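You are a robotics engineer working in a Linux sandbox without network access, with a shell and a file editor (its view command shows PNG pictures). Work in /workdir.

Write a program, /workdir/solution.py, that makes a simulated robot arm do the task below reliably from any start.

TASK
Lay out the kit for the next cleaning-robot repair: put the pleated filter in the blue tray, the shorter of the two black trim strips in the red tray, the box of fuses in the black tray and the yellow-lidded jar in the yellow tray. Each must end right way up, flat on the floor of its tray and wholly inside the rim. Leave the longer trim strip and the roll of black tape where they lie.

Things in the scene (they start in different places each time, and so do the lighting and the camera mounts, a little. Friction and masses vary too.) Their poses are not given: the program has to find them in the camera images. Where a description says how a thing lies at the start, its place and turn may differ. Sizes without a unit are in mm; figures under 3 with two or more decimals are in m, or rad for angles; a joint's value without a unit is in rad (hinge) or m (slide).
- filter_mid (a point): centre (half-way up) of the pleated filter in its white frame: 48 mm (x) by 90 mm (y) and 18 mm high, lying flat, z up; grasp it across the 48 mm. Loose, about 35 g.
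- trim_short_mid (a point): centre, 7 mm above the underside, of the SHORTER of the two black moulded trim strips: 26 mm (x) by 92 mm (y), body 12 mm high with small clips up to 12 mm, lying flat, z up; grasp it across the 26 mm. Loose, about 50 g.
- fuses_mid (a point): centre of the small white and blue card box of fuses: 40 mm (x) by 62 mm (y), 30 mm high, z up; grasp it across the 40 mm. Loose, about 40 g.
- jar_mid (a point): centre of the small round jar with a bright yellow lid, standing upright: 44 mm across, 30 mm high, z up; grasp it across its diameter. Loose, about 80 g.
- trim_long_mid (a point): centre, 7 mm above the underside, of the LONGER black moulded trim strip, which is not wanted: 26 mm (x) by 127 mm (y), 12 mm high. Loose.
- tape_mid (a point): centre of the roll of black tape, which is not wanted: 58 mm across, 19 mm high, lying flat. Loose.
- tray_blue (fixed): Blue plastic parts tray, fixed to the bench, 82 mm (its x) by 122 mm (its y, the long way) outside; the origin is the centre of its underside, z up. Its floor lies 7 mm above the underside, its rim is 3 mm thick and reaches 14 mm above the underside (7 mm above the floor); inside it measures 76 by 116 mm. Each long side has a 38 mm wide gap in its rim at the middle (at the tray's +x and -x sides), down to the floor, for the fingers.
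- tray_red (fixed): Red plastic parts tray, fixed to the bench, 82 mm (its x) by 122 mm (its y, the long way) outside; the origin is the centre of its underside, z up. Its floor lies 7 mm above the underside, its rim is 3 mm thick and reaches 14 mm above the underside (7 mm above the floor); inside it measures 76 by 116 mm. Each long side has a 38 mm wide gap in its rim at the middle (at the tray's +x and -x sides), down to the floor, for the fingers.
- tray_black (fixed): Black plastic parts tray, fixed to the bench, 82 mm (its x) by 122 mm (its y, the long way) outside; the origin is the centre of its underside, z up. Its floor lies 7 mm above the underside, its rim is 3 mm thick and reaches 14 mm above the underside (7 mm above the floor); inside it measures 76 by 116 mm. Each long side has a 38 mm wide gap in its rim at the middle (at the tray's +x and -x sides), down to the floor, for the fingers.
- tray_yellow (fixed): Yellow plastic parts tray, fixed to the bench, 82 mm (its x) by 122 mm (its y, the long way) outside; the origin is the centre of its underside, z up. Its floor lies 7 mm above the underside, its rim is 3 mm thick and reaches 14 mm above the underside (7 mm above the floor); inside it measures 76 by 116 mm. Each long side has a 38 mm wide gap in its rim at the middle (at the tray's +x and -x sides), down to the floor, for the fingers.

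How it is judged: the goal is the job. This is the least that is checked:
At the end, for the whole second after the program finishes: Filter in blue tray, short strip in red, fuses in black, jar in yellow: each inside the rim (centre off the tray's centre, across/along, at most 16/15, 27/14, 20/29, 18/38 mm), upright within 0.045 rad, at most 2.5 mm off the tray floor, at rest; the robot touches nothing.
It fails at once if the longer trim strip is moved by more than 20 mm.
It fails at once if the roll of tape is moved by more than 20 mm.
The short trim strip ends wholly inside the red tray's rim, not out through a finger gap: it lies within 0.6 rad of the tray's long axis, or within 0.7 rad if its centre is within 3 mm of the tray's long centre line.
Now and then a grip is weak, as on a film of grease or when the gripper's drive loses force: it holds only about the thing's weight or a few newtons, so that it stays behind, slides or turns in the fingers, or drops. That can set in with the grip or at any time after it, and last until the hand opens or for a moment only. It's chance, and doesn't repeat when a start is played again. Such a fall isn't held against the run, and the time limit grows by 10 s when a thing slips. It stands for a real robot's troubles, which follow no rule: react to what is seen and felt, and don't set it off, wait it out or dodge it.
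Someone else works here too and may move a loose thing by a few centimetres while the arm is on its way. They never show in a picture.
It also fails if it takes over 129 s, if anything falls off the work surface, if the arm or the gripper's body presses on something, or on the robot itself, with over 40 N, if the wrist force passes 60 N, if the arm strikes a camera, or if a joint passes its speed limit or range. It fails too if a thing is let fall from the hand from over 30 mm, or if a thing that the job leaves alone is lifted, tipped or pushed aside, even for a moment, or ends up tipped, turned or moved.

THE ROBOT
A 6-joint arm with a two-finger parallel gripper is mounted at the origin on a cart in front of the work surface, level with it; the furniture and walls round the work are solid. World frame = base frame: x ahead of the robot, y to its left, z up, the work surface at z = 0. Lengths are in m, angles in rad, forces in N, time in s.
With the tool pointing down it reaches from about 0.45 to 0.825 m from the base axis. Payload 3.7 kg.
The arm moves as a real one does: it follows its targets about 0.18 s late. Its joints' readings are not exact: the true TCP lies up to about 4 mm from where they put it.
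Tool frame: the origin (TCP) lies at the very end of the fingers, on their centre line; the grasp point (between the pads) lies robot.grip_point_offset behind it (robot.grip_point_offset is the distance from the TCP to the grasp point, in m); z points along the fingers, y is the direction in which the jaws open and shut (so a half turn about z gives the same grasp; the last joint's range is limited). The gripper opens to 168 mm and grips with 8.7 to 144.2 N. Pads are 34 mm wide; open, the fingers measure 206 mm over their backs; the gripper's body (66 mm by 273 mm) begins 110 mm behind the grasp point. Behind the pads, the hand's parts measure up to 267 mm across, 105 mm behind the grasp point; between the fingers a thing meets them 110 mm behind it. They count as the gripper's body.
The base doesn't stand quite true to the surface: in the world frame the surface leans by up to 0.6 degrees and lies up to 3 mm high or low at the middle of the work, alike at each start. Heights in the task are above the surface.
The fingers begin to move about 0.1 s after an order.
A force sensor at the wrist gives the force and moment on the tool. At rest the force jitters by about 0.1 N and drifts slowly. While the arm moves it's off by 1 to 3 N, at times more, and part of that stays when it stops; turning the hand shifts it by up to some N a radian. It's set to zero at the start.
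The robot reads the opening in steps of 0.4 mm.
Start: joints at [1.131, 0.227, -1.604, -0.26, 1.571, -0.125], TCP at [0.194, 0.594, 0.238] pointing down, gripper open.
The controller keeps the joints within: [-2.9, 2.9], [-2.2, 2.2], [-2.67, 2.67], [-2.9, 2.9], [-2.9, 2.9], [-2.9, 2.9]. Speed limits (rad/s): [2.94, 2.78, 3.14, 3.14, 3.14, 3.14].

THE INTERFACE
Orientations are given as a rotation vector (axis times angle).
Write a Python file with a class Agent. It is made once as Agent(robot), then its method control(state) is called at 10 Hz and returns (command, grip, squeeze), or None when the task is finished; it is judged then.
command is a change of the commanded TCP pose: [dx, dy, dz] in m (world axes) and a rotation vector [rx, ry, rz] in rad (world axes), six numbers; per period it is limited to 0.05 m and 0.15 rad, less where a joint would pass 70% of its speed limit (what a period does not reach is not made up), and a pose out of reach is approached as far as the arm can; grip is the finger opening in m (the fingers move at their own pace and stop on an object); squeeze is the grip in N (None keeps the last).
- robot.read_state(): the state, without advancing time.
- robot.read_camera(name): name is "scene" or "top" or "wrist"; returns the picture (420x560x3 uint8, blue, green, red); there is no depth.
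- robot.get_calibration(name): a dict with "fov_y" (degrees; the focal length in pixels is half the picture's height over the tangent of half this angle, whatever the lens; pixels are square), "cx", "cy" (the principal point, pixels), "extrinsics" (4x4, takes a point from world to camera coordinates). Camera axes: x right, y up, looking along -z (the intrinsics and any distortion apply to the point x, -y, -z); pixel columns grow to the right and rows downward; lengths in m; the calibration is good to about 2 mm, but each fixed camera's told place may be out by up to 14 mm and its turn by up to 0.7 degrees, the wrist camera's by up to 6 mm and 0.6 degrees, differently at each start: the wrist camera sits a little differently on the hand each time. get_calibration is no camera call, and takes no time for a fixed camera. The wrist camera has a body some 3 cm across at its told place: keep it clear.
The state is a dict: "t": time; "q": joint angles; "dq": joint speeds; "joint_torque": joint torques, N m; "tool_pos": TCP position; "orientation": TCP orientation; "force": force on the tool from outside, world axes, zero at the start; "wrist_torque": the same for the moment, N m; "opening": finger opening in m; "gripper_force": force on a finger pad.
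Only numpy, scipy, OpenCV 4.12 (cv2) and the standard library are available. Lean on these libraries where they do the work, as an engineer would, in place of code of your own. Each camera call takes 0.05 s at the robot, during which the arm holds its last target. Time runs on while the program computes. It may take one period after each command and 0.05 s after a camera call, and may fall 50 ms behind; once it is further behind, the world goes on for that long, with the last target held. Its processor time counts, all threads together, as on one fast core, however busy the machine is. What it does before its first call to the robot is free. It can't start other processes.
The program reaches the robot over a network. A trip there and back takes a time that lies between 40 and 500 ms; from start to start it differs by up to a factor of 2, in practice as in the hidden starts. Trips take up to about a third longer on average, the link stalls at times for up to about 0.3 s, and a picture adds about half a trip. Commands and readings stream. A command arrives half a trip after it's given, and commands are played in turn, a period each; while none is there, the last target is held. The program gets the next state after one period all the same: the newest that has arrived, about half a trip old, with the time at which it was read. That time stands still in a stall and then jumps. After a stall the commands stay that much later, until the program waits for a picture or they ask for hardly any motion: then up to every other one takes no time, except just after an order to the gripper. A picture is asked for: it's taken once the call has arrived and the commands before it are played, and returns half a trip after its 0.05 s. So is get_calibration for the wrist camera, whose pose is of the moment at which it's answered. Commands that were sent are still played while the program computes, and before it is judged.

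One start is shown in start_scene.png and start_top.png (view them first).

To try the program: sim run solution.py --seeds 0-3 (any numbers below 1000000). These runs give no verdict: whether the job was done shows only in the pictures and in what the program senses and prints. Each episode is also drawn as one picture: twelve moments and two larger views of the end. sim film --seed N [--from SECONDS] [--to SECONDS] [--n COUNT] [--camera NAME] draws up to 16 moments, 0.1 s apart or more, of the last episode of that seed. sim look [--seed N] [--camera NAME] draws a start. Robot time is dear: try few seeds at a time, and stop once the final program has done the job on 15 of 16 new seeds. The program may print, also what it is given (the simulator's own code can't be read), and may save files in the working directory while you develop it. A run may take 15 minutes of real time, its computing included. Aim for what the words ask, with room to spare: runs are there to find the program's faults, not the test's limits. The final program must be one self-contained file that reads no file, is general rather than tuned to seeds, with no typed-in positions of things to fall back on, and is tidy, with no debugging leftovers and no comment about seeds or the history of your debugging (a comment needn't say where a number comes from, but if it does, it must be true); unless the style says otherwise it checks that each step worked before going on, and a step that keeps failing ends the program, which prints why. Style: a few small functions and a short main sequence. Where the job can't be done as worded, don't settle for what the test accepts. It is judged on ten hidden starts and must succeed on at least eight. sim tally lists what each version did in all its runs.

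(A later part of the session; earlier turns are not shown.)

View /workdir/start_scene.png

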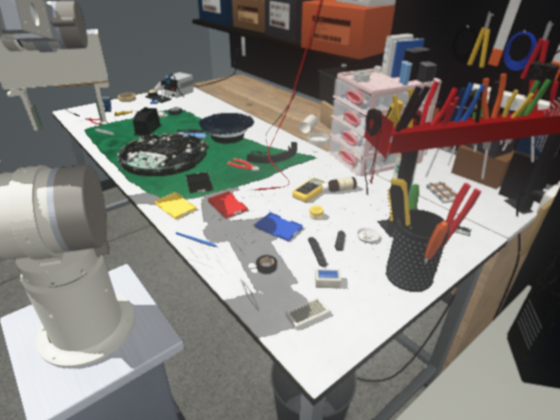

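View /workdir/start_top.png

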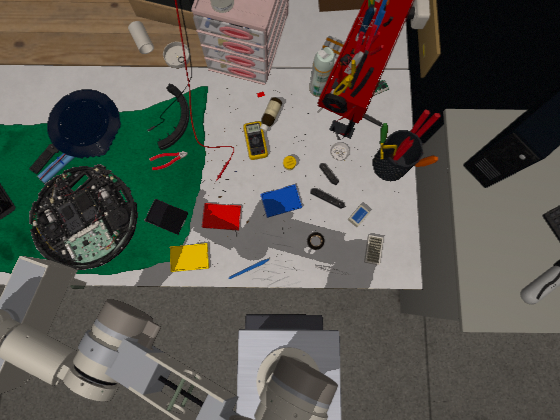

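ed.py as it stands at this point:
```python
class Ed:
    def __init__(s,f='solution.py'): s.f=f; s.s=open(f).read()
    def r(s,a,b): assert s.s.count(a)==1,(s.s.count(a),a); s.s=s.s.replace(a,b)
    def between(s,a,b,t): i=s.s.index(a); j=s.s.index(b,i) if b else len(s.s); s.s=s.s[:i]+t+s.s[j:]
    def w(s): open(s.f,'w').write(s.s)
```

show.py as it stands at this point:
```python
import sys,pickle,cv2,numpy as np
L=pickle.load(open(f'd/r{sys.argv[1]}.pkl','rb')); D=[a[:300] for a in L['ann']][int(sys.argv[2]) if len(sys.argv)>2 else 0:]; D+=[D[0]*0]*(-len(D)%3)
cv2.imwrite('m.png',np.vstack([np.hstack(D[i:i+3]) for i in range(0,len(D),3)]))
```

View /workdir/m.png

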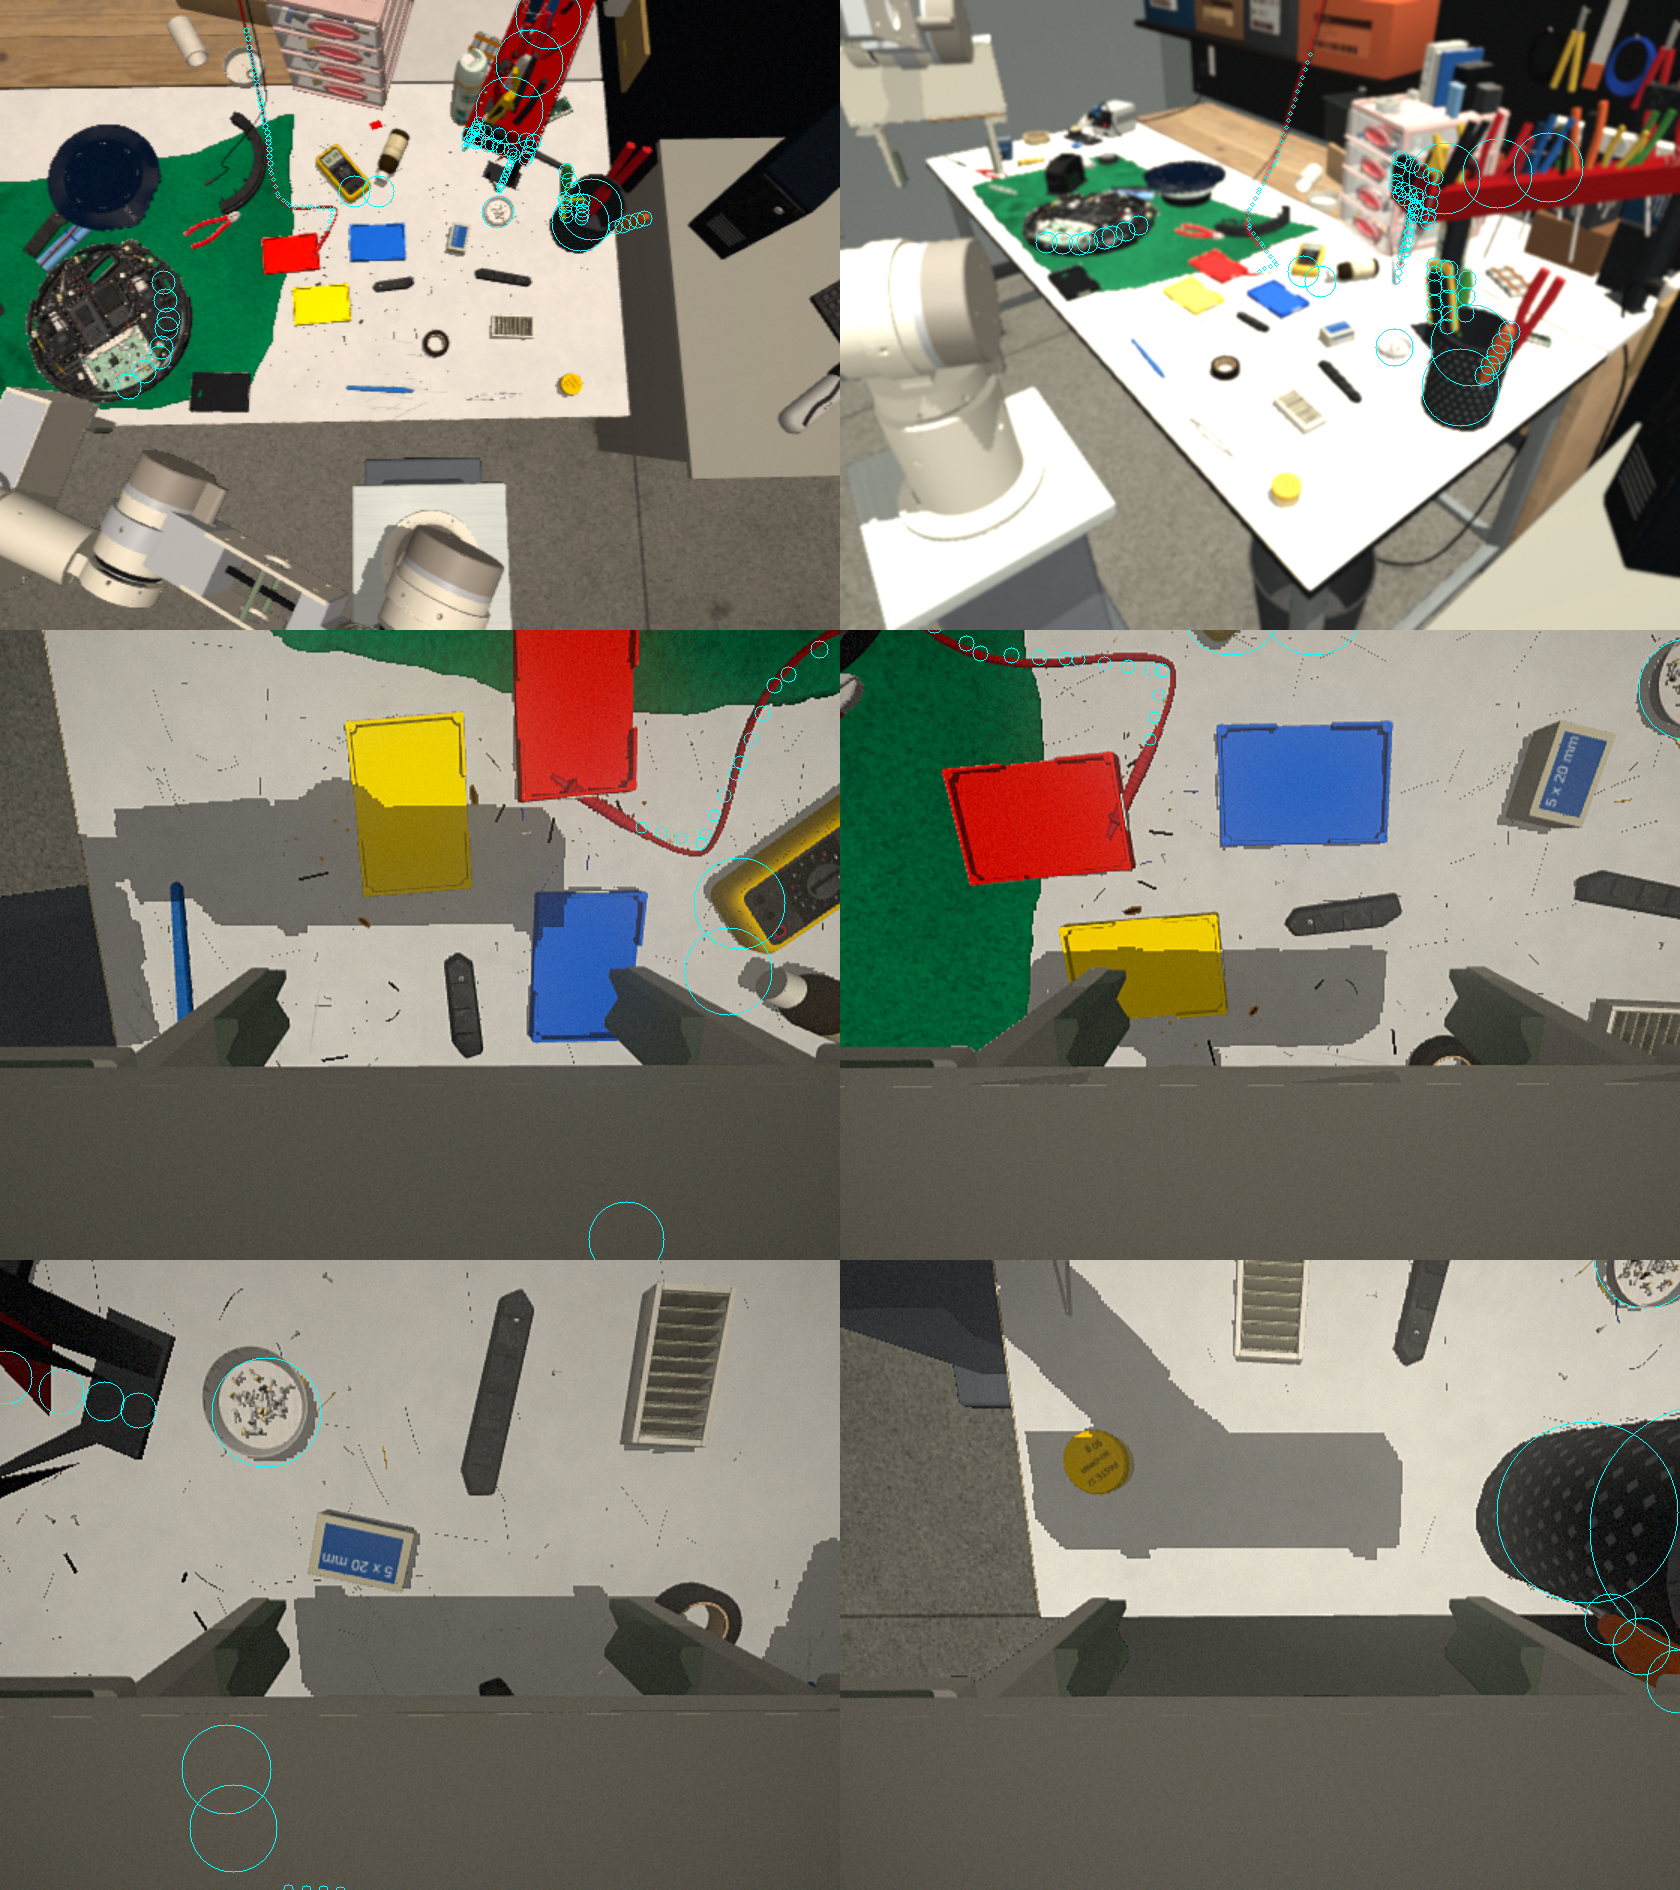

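```bash
cd /workdir; python3 - <<'E'
from ed import Ed
e=Ed()
e.r("(.062, [","(.065, [")
e.r("(.006, [(.729, -.15, .135), (.735, -.155, .30)]),                                ","(.008, [(.729, -.15, .135), (.735, -.155, .28), (.76, -.12, .26), (.75, -.13, .14)]),  ")
e.r("[(.36, .62, .02), (.42, .56, .02), (.50, .545, .02), (.58, .56, .02)]","[(.36, .60, .02), (.42, .54, .02), (.50, .525, .02), (.58, .55, .02)]")
e.r("for x, y, z, radius in KEEP_OUT:","for x, y, z, radius in KEEP_OUT[KEEP_OUT[:, 3] > 0.05]:")
e.r('''            self.arm.opening = thing.size[1] + 0.04
            xy, yaw, _ = self.grasp_for(thing)
            if (yield from self.look(thing, xy, yaw)):
                return
            xy = thing.pose[:2] - 0.08 * unit(thing.pose[:2])
            xy = unit(xy) * np.clip(np.linalg.norm(xy), 0.45, 0.58)
            if (yield from self.look(thing, xy, np.arctan2(xy[1], xy[0]), 0.13, 0.13)):
                return
''','''            for height, radius in ((HOVER, 0.05), (0.15, 0.13)):
                xy, yaw = plan_view(thing, height, self.arm.pose[3], self.arm.opening)
                if (yield from self.look(thing, xy, yaw, height, radius)):
                    return
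''')
e.r("def plan_place(",'''def plan_view(thing, height, yaw_now, opening):
    """The hand's (xy, yaw) that puts the wrist camera over a thing, clear of the fingers."""
    def option(yaw):
        xy = thing.pose[:2] - 0.075 * axes(yaw)[0]
        xy = unit(xy) * np.clip(np.linalg.norm(xy), 0.44, REACH)
        return fixture_cost([*xy, height, yaw], opening) + abs(yaw - yaw_now), xy, yaw

    options = [option(yaw) for yaw in yaw_now + np.linspace(-np.pi, np.pi, 21)]
    return min((found for found in options if yaws_in_range(found[1], found[2:])), key=lambda found: found[0])[1:]


def plan_place(''')
e.r("where to grip and to let go","where to look, grip and let go")
e.w()
l=Ed('log.py')
l.r("        if c is None: s.save()\n","""        if s.wrist:
            g=30*(1-(fixture_cost([*st['tool_pos'],Rotation.from_rotvec(st['orientation']).as_euler('xyz')[2]],st['opening'])/50)**(1/3))
            if g<s.L.get('gap',(30,))[0]: s.L['gap']=(round(g,1),st['t'])
        if c is None: s.save(); print('gap',*s.L.get('gap',[]))
""");l.w()
E
(cat solution.py; echo VERB=1; cat log.py) > dev.py; sim run dev.py --seeds 1; python3 show.py 275716 8
```

View /workdir/m.png

```text
seed 1: ran (70.03 s, 6.44 s of it while the program computed)
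  peaks (forces smoothed over 0.04 s; joint_speed as a share of its limit): {'wrist_N': 2.08, 'joint_speed': 0.31}
  printed:
    id 275716
    14.6 blac 1.15 0.978 0.92
    14.6 red ! 0.54 0.995 0.71 | yell! 0.71 0.948 0.67 | blac 0.81 0.999 0.92
    14.6 red  0.69 0.999 0.92 | yell 0.81 0.999 0.96 | shor! 0.27 1.035 0.35
    14.6 yell! 0.75 1.000 0.81 | blue 0.62 1.001 0.92 | shor 0.50 1.011 1.00 | tape! 0.57 0.962 0.77
    14.6 blue 0.61 1.002 0.92 | fuse! 0.60 0.994 0.69 | long! 0.08 1.002 0.06 | shor 0.61 1.013 1.00 | tape 0.33 0.966 1.00
    14.6 fuse 0.80 1.004 1.00 | long 0.66 1.002 1.00 | filt 0.53 0.979 1.00 | tape 0.29 0.965 1.00
    14.6 jar! 0.38 1.007 0.67 | fuse 0.84 1.006 0.92 | long 0.64 1.006 1.00 | filt 0.48 0.998 1.00
    14.6 jar 0.84 1.003 1.00 | long! 0.28 1.000 0.38 | filt! 0.55 1.006 0.67
    14.6 fit [ 4.2  2.9  0.6  1.   0.3 -4.1 -5.7 -1.1 -6.3 -0.9] tip 0.19 [1, 1, 2, 2, 1, 2, 2, 2, 2, 2]
    18.7 see shor! 0.57 1.087 0.48 [0.5711 0.0693 1.7041] bench -5.7
    18.7 yell! 0.71 0.999 0.69 | blue! 0.40 0.995 0.15
    20.3 see shor 0.49 1.013 0.92 [0.5715 0.0682 1.6758] bench -5.7
    20.3 blue 0.62 1.001 0.92
    21.9 see shor! 0.62 0.995 0.71 [0.5715 0.0682 1.6758] bench -5.8
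    21.9 yell! 0.66 0.989 0.71 | blue! 0.35 0.983 0.08
    23.5 see shor 0.49 1.010 1.00 [0.5715 0.0681 1.6789] bench -5.8
    23.5 blue 0.64 1.001 0.92
    25.1 see shor! 0.62 0.993 0.71 [0.5715 0.0681 1.6789] bench -5.8
    25.1 yell! 0.65 0.995 0.67 | blue! 0.35 0.976 0.10
    26.7 see shor 0.49 1.012 1.00 [0.5716 0.0679 1.6749] bench -5.8
    26.7 blue 0.64 1.000 0.92
    28.3 see shor! 0.63 1.077 0.75 [0.5716 0.0679 1.6749] bench -5.8
    28.3 yell! 0.66 0.992 0.67 | blue! 0.35 0.977 0.08
    29.9 see shor 0.49 1.010 0.90 [0.5715 0.0681 1.6771] bench -5.8
    29.9 blue 0.65 1.001 0.92
    The short strip was not gripped.
    31.5 see shor! 0.62 1.077 0.75 [0.5715 0.0681 1.6771] bench -5.8
    31.5 yell! 0.65 0.995 0.69 | blue! 0.35 1.084 0.29
    33.1 see shor 0.49 1.011 0.92 [0.5716 0.0681 1.6791] bench -5.8
    33.1 blue 0.66 1.001 0.92
    34.7 see shor! 0.62 0.995 0.67 [0.5716 0.0681 1.6791] bench -5.8
    34.7 yell! 0.65 0.990 0.71 | blue! 0.35 1.123 0.29
    36.3 see shor 0.49 1.011 1.00 [0.5716 0.0681 1.6817] bench -5.8
    36.3 blue 0.66 1.001 0.92
    37.8 see shor! 0.62 1.072 0.75 [0.5716 0.0681 1.6817] bench -5.8
    37.8 yell! 0.67 0.987 0.71 | blue! 0.35 1.087 0.40
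    39.4 see shor 0.48 1.014 1.00 [0.5716 0.068  1.6771] bench -5.8
    39.4 blue 0.66 1.000 0.92
    41.1 see shor! 0.63 1.081 0.75 [0.5716 0.068  1.6771] bench -5.7
    41.1 yell! 0.65 0.989 0.71 | blue! 0.35 0.966 0.33
    42.7 see shor 0.49 1.010 1.00 [0.5716 0.0681 1.6795] bench -5.7
    42.7 blue 0.66 1.001 0.92
    The short strip was not gripped.
    44.3 see shor! 0.62 1.079 0.75 [0.5716 0.0681 1.6795] bench -5.7
    44.3 yell! 0.65 0.982 0.29 | blue! 0.35 0.918 0.38
    45.9 see shor 0.48 1.011 1.00 [0.5716 0.0681 1.6784] bench -5.7
    45.9 blue 0.66 1.000 0.92
    47.5 see shor! 0.62 1.075 0.75 [0.5716 0.0681 1.6784] bench -5.7
    47.5 yell! 0.65 0.993 0.71 | blue! 0.35 0.968 0.38
    49.1 see shor 0.48 1.012 0.96 [0.5716 0.068  1.6773] bench -5.7
    49.1 blue 0.66 1.000 0.92
    50.7 see shor! 0.62 1.076 0.75 [0.5716 0.068  1.6773] bench -5.7
    50.7 yell! 0.65 0.990 0.71 | blue! 0.35 0.976 0.12
    52.3 see shor 0.49 1.011 1.00 [0.5716 0.0681 1.6811] bench -5.7
    52.3 blue 0.67 1.000 0.92
    53.8 see shor! 0.63 1.075 0.75 [0.5716 0.0681 1.6811] bench -5.7
    53.8 yell! 0.67 0.983 0.71 | blue! 0.35 0.981 0.12
    55.5 see shor 0.48 1.012 1.00 [0.5715 0.068  1.6758] bench -5.7
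    55.5 blue 0.66 1.000 0.92
    The short strip was not gripped.
    57.0 see shor! 0.62 0.993 0.71 [0.5715 0.068  1.6758] bench -5.7
    57.0 yell! 0.66 0.988 0.71 | blue! 0.35 1.016 0.06
    58.7 see shor 0.50 1.010 1.00 [0.5717 0.0681 1.6783] bench -5.7
    58.7 blue 0.66 1.000 0.92
    60.2 see shor! 0.62 1.084 0.75 [0.5717 0.0681 1.6783] bench -5.7
    60.2 yell! 0.65 0.990 0.71 | blue! 0.35 0.992 0.17
    61.8 see shor 0.48 1.012 0.94 [0.5715 0.068  1.6761] bench -5.7
    61.8 blue 0.66 1.000 0.92
    63.4 see shor! 0.63 1.079 0.75 [0.5715 0.068  1.6761] bench -5.7
    63.4 yell! 0.65 0.987 0.69 | blue! 0.35 0.981 0.25
    65.0 see shor 0.49 1.011 1.00 [0.5717 0.068  1.6769] bench -5.7
    65.0 blue 0.66 1.000 0.92
    66.6 see shor! 0.62 1.079 0.75 [0.5717 0.068  1.6769] bench -5.7
    66.6 yell! 0.66 0.980 0.71 | blue! 0.35 0.960 0.10
    68.2 see shor 0.49 1.008 1.00 [0.5716 0.068  1.6831] bench -5.7
    68.2 blue 0.67 1.000 0.92
    The short strip was not gripped.
    Stopped: the short strip is not in the red tray after 4 attempts.
    gap
seed 1 drawn, picture: /workdir/pics/film_4_1.png
1 run
```

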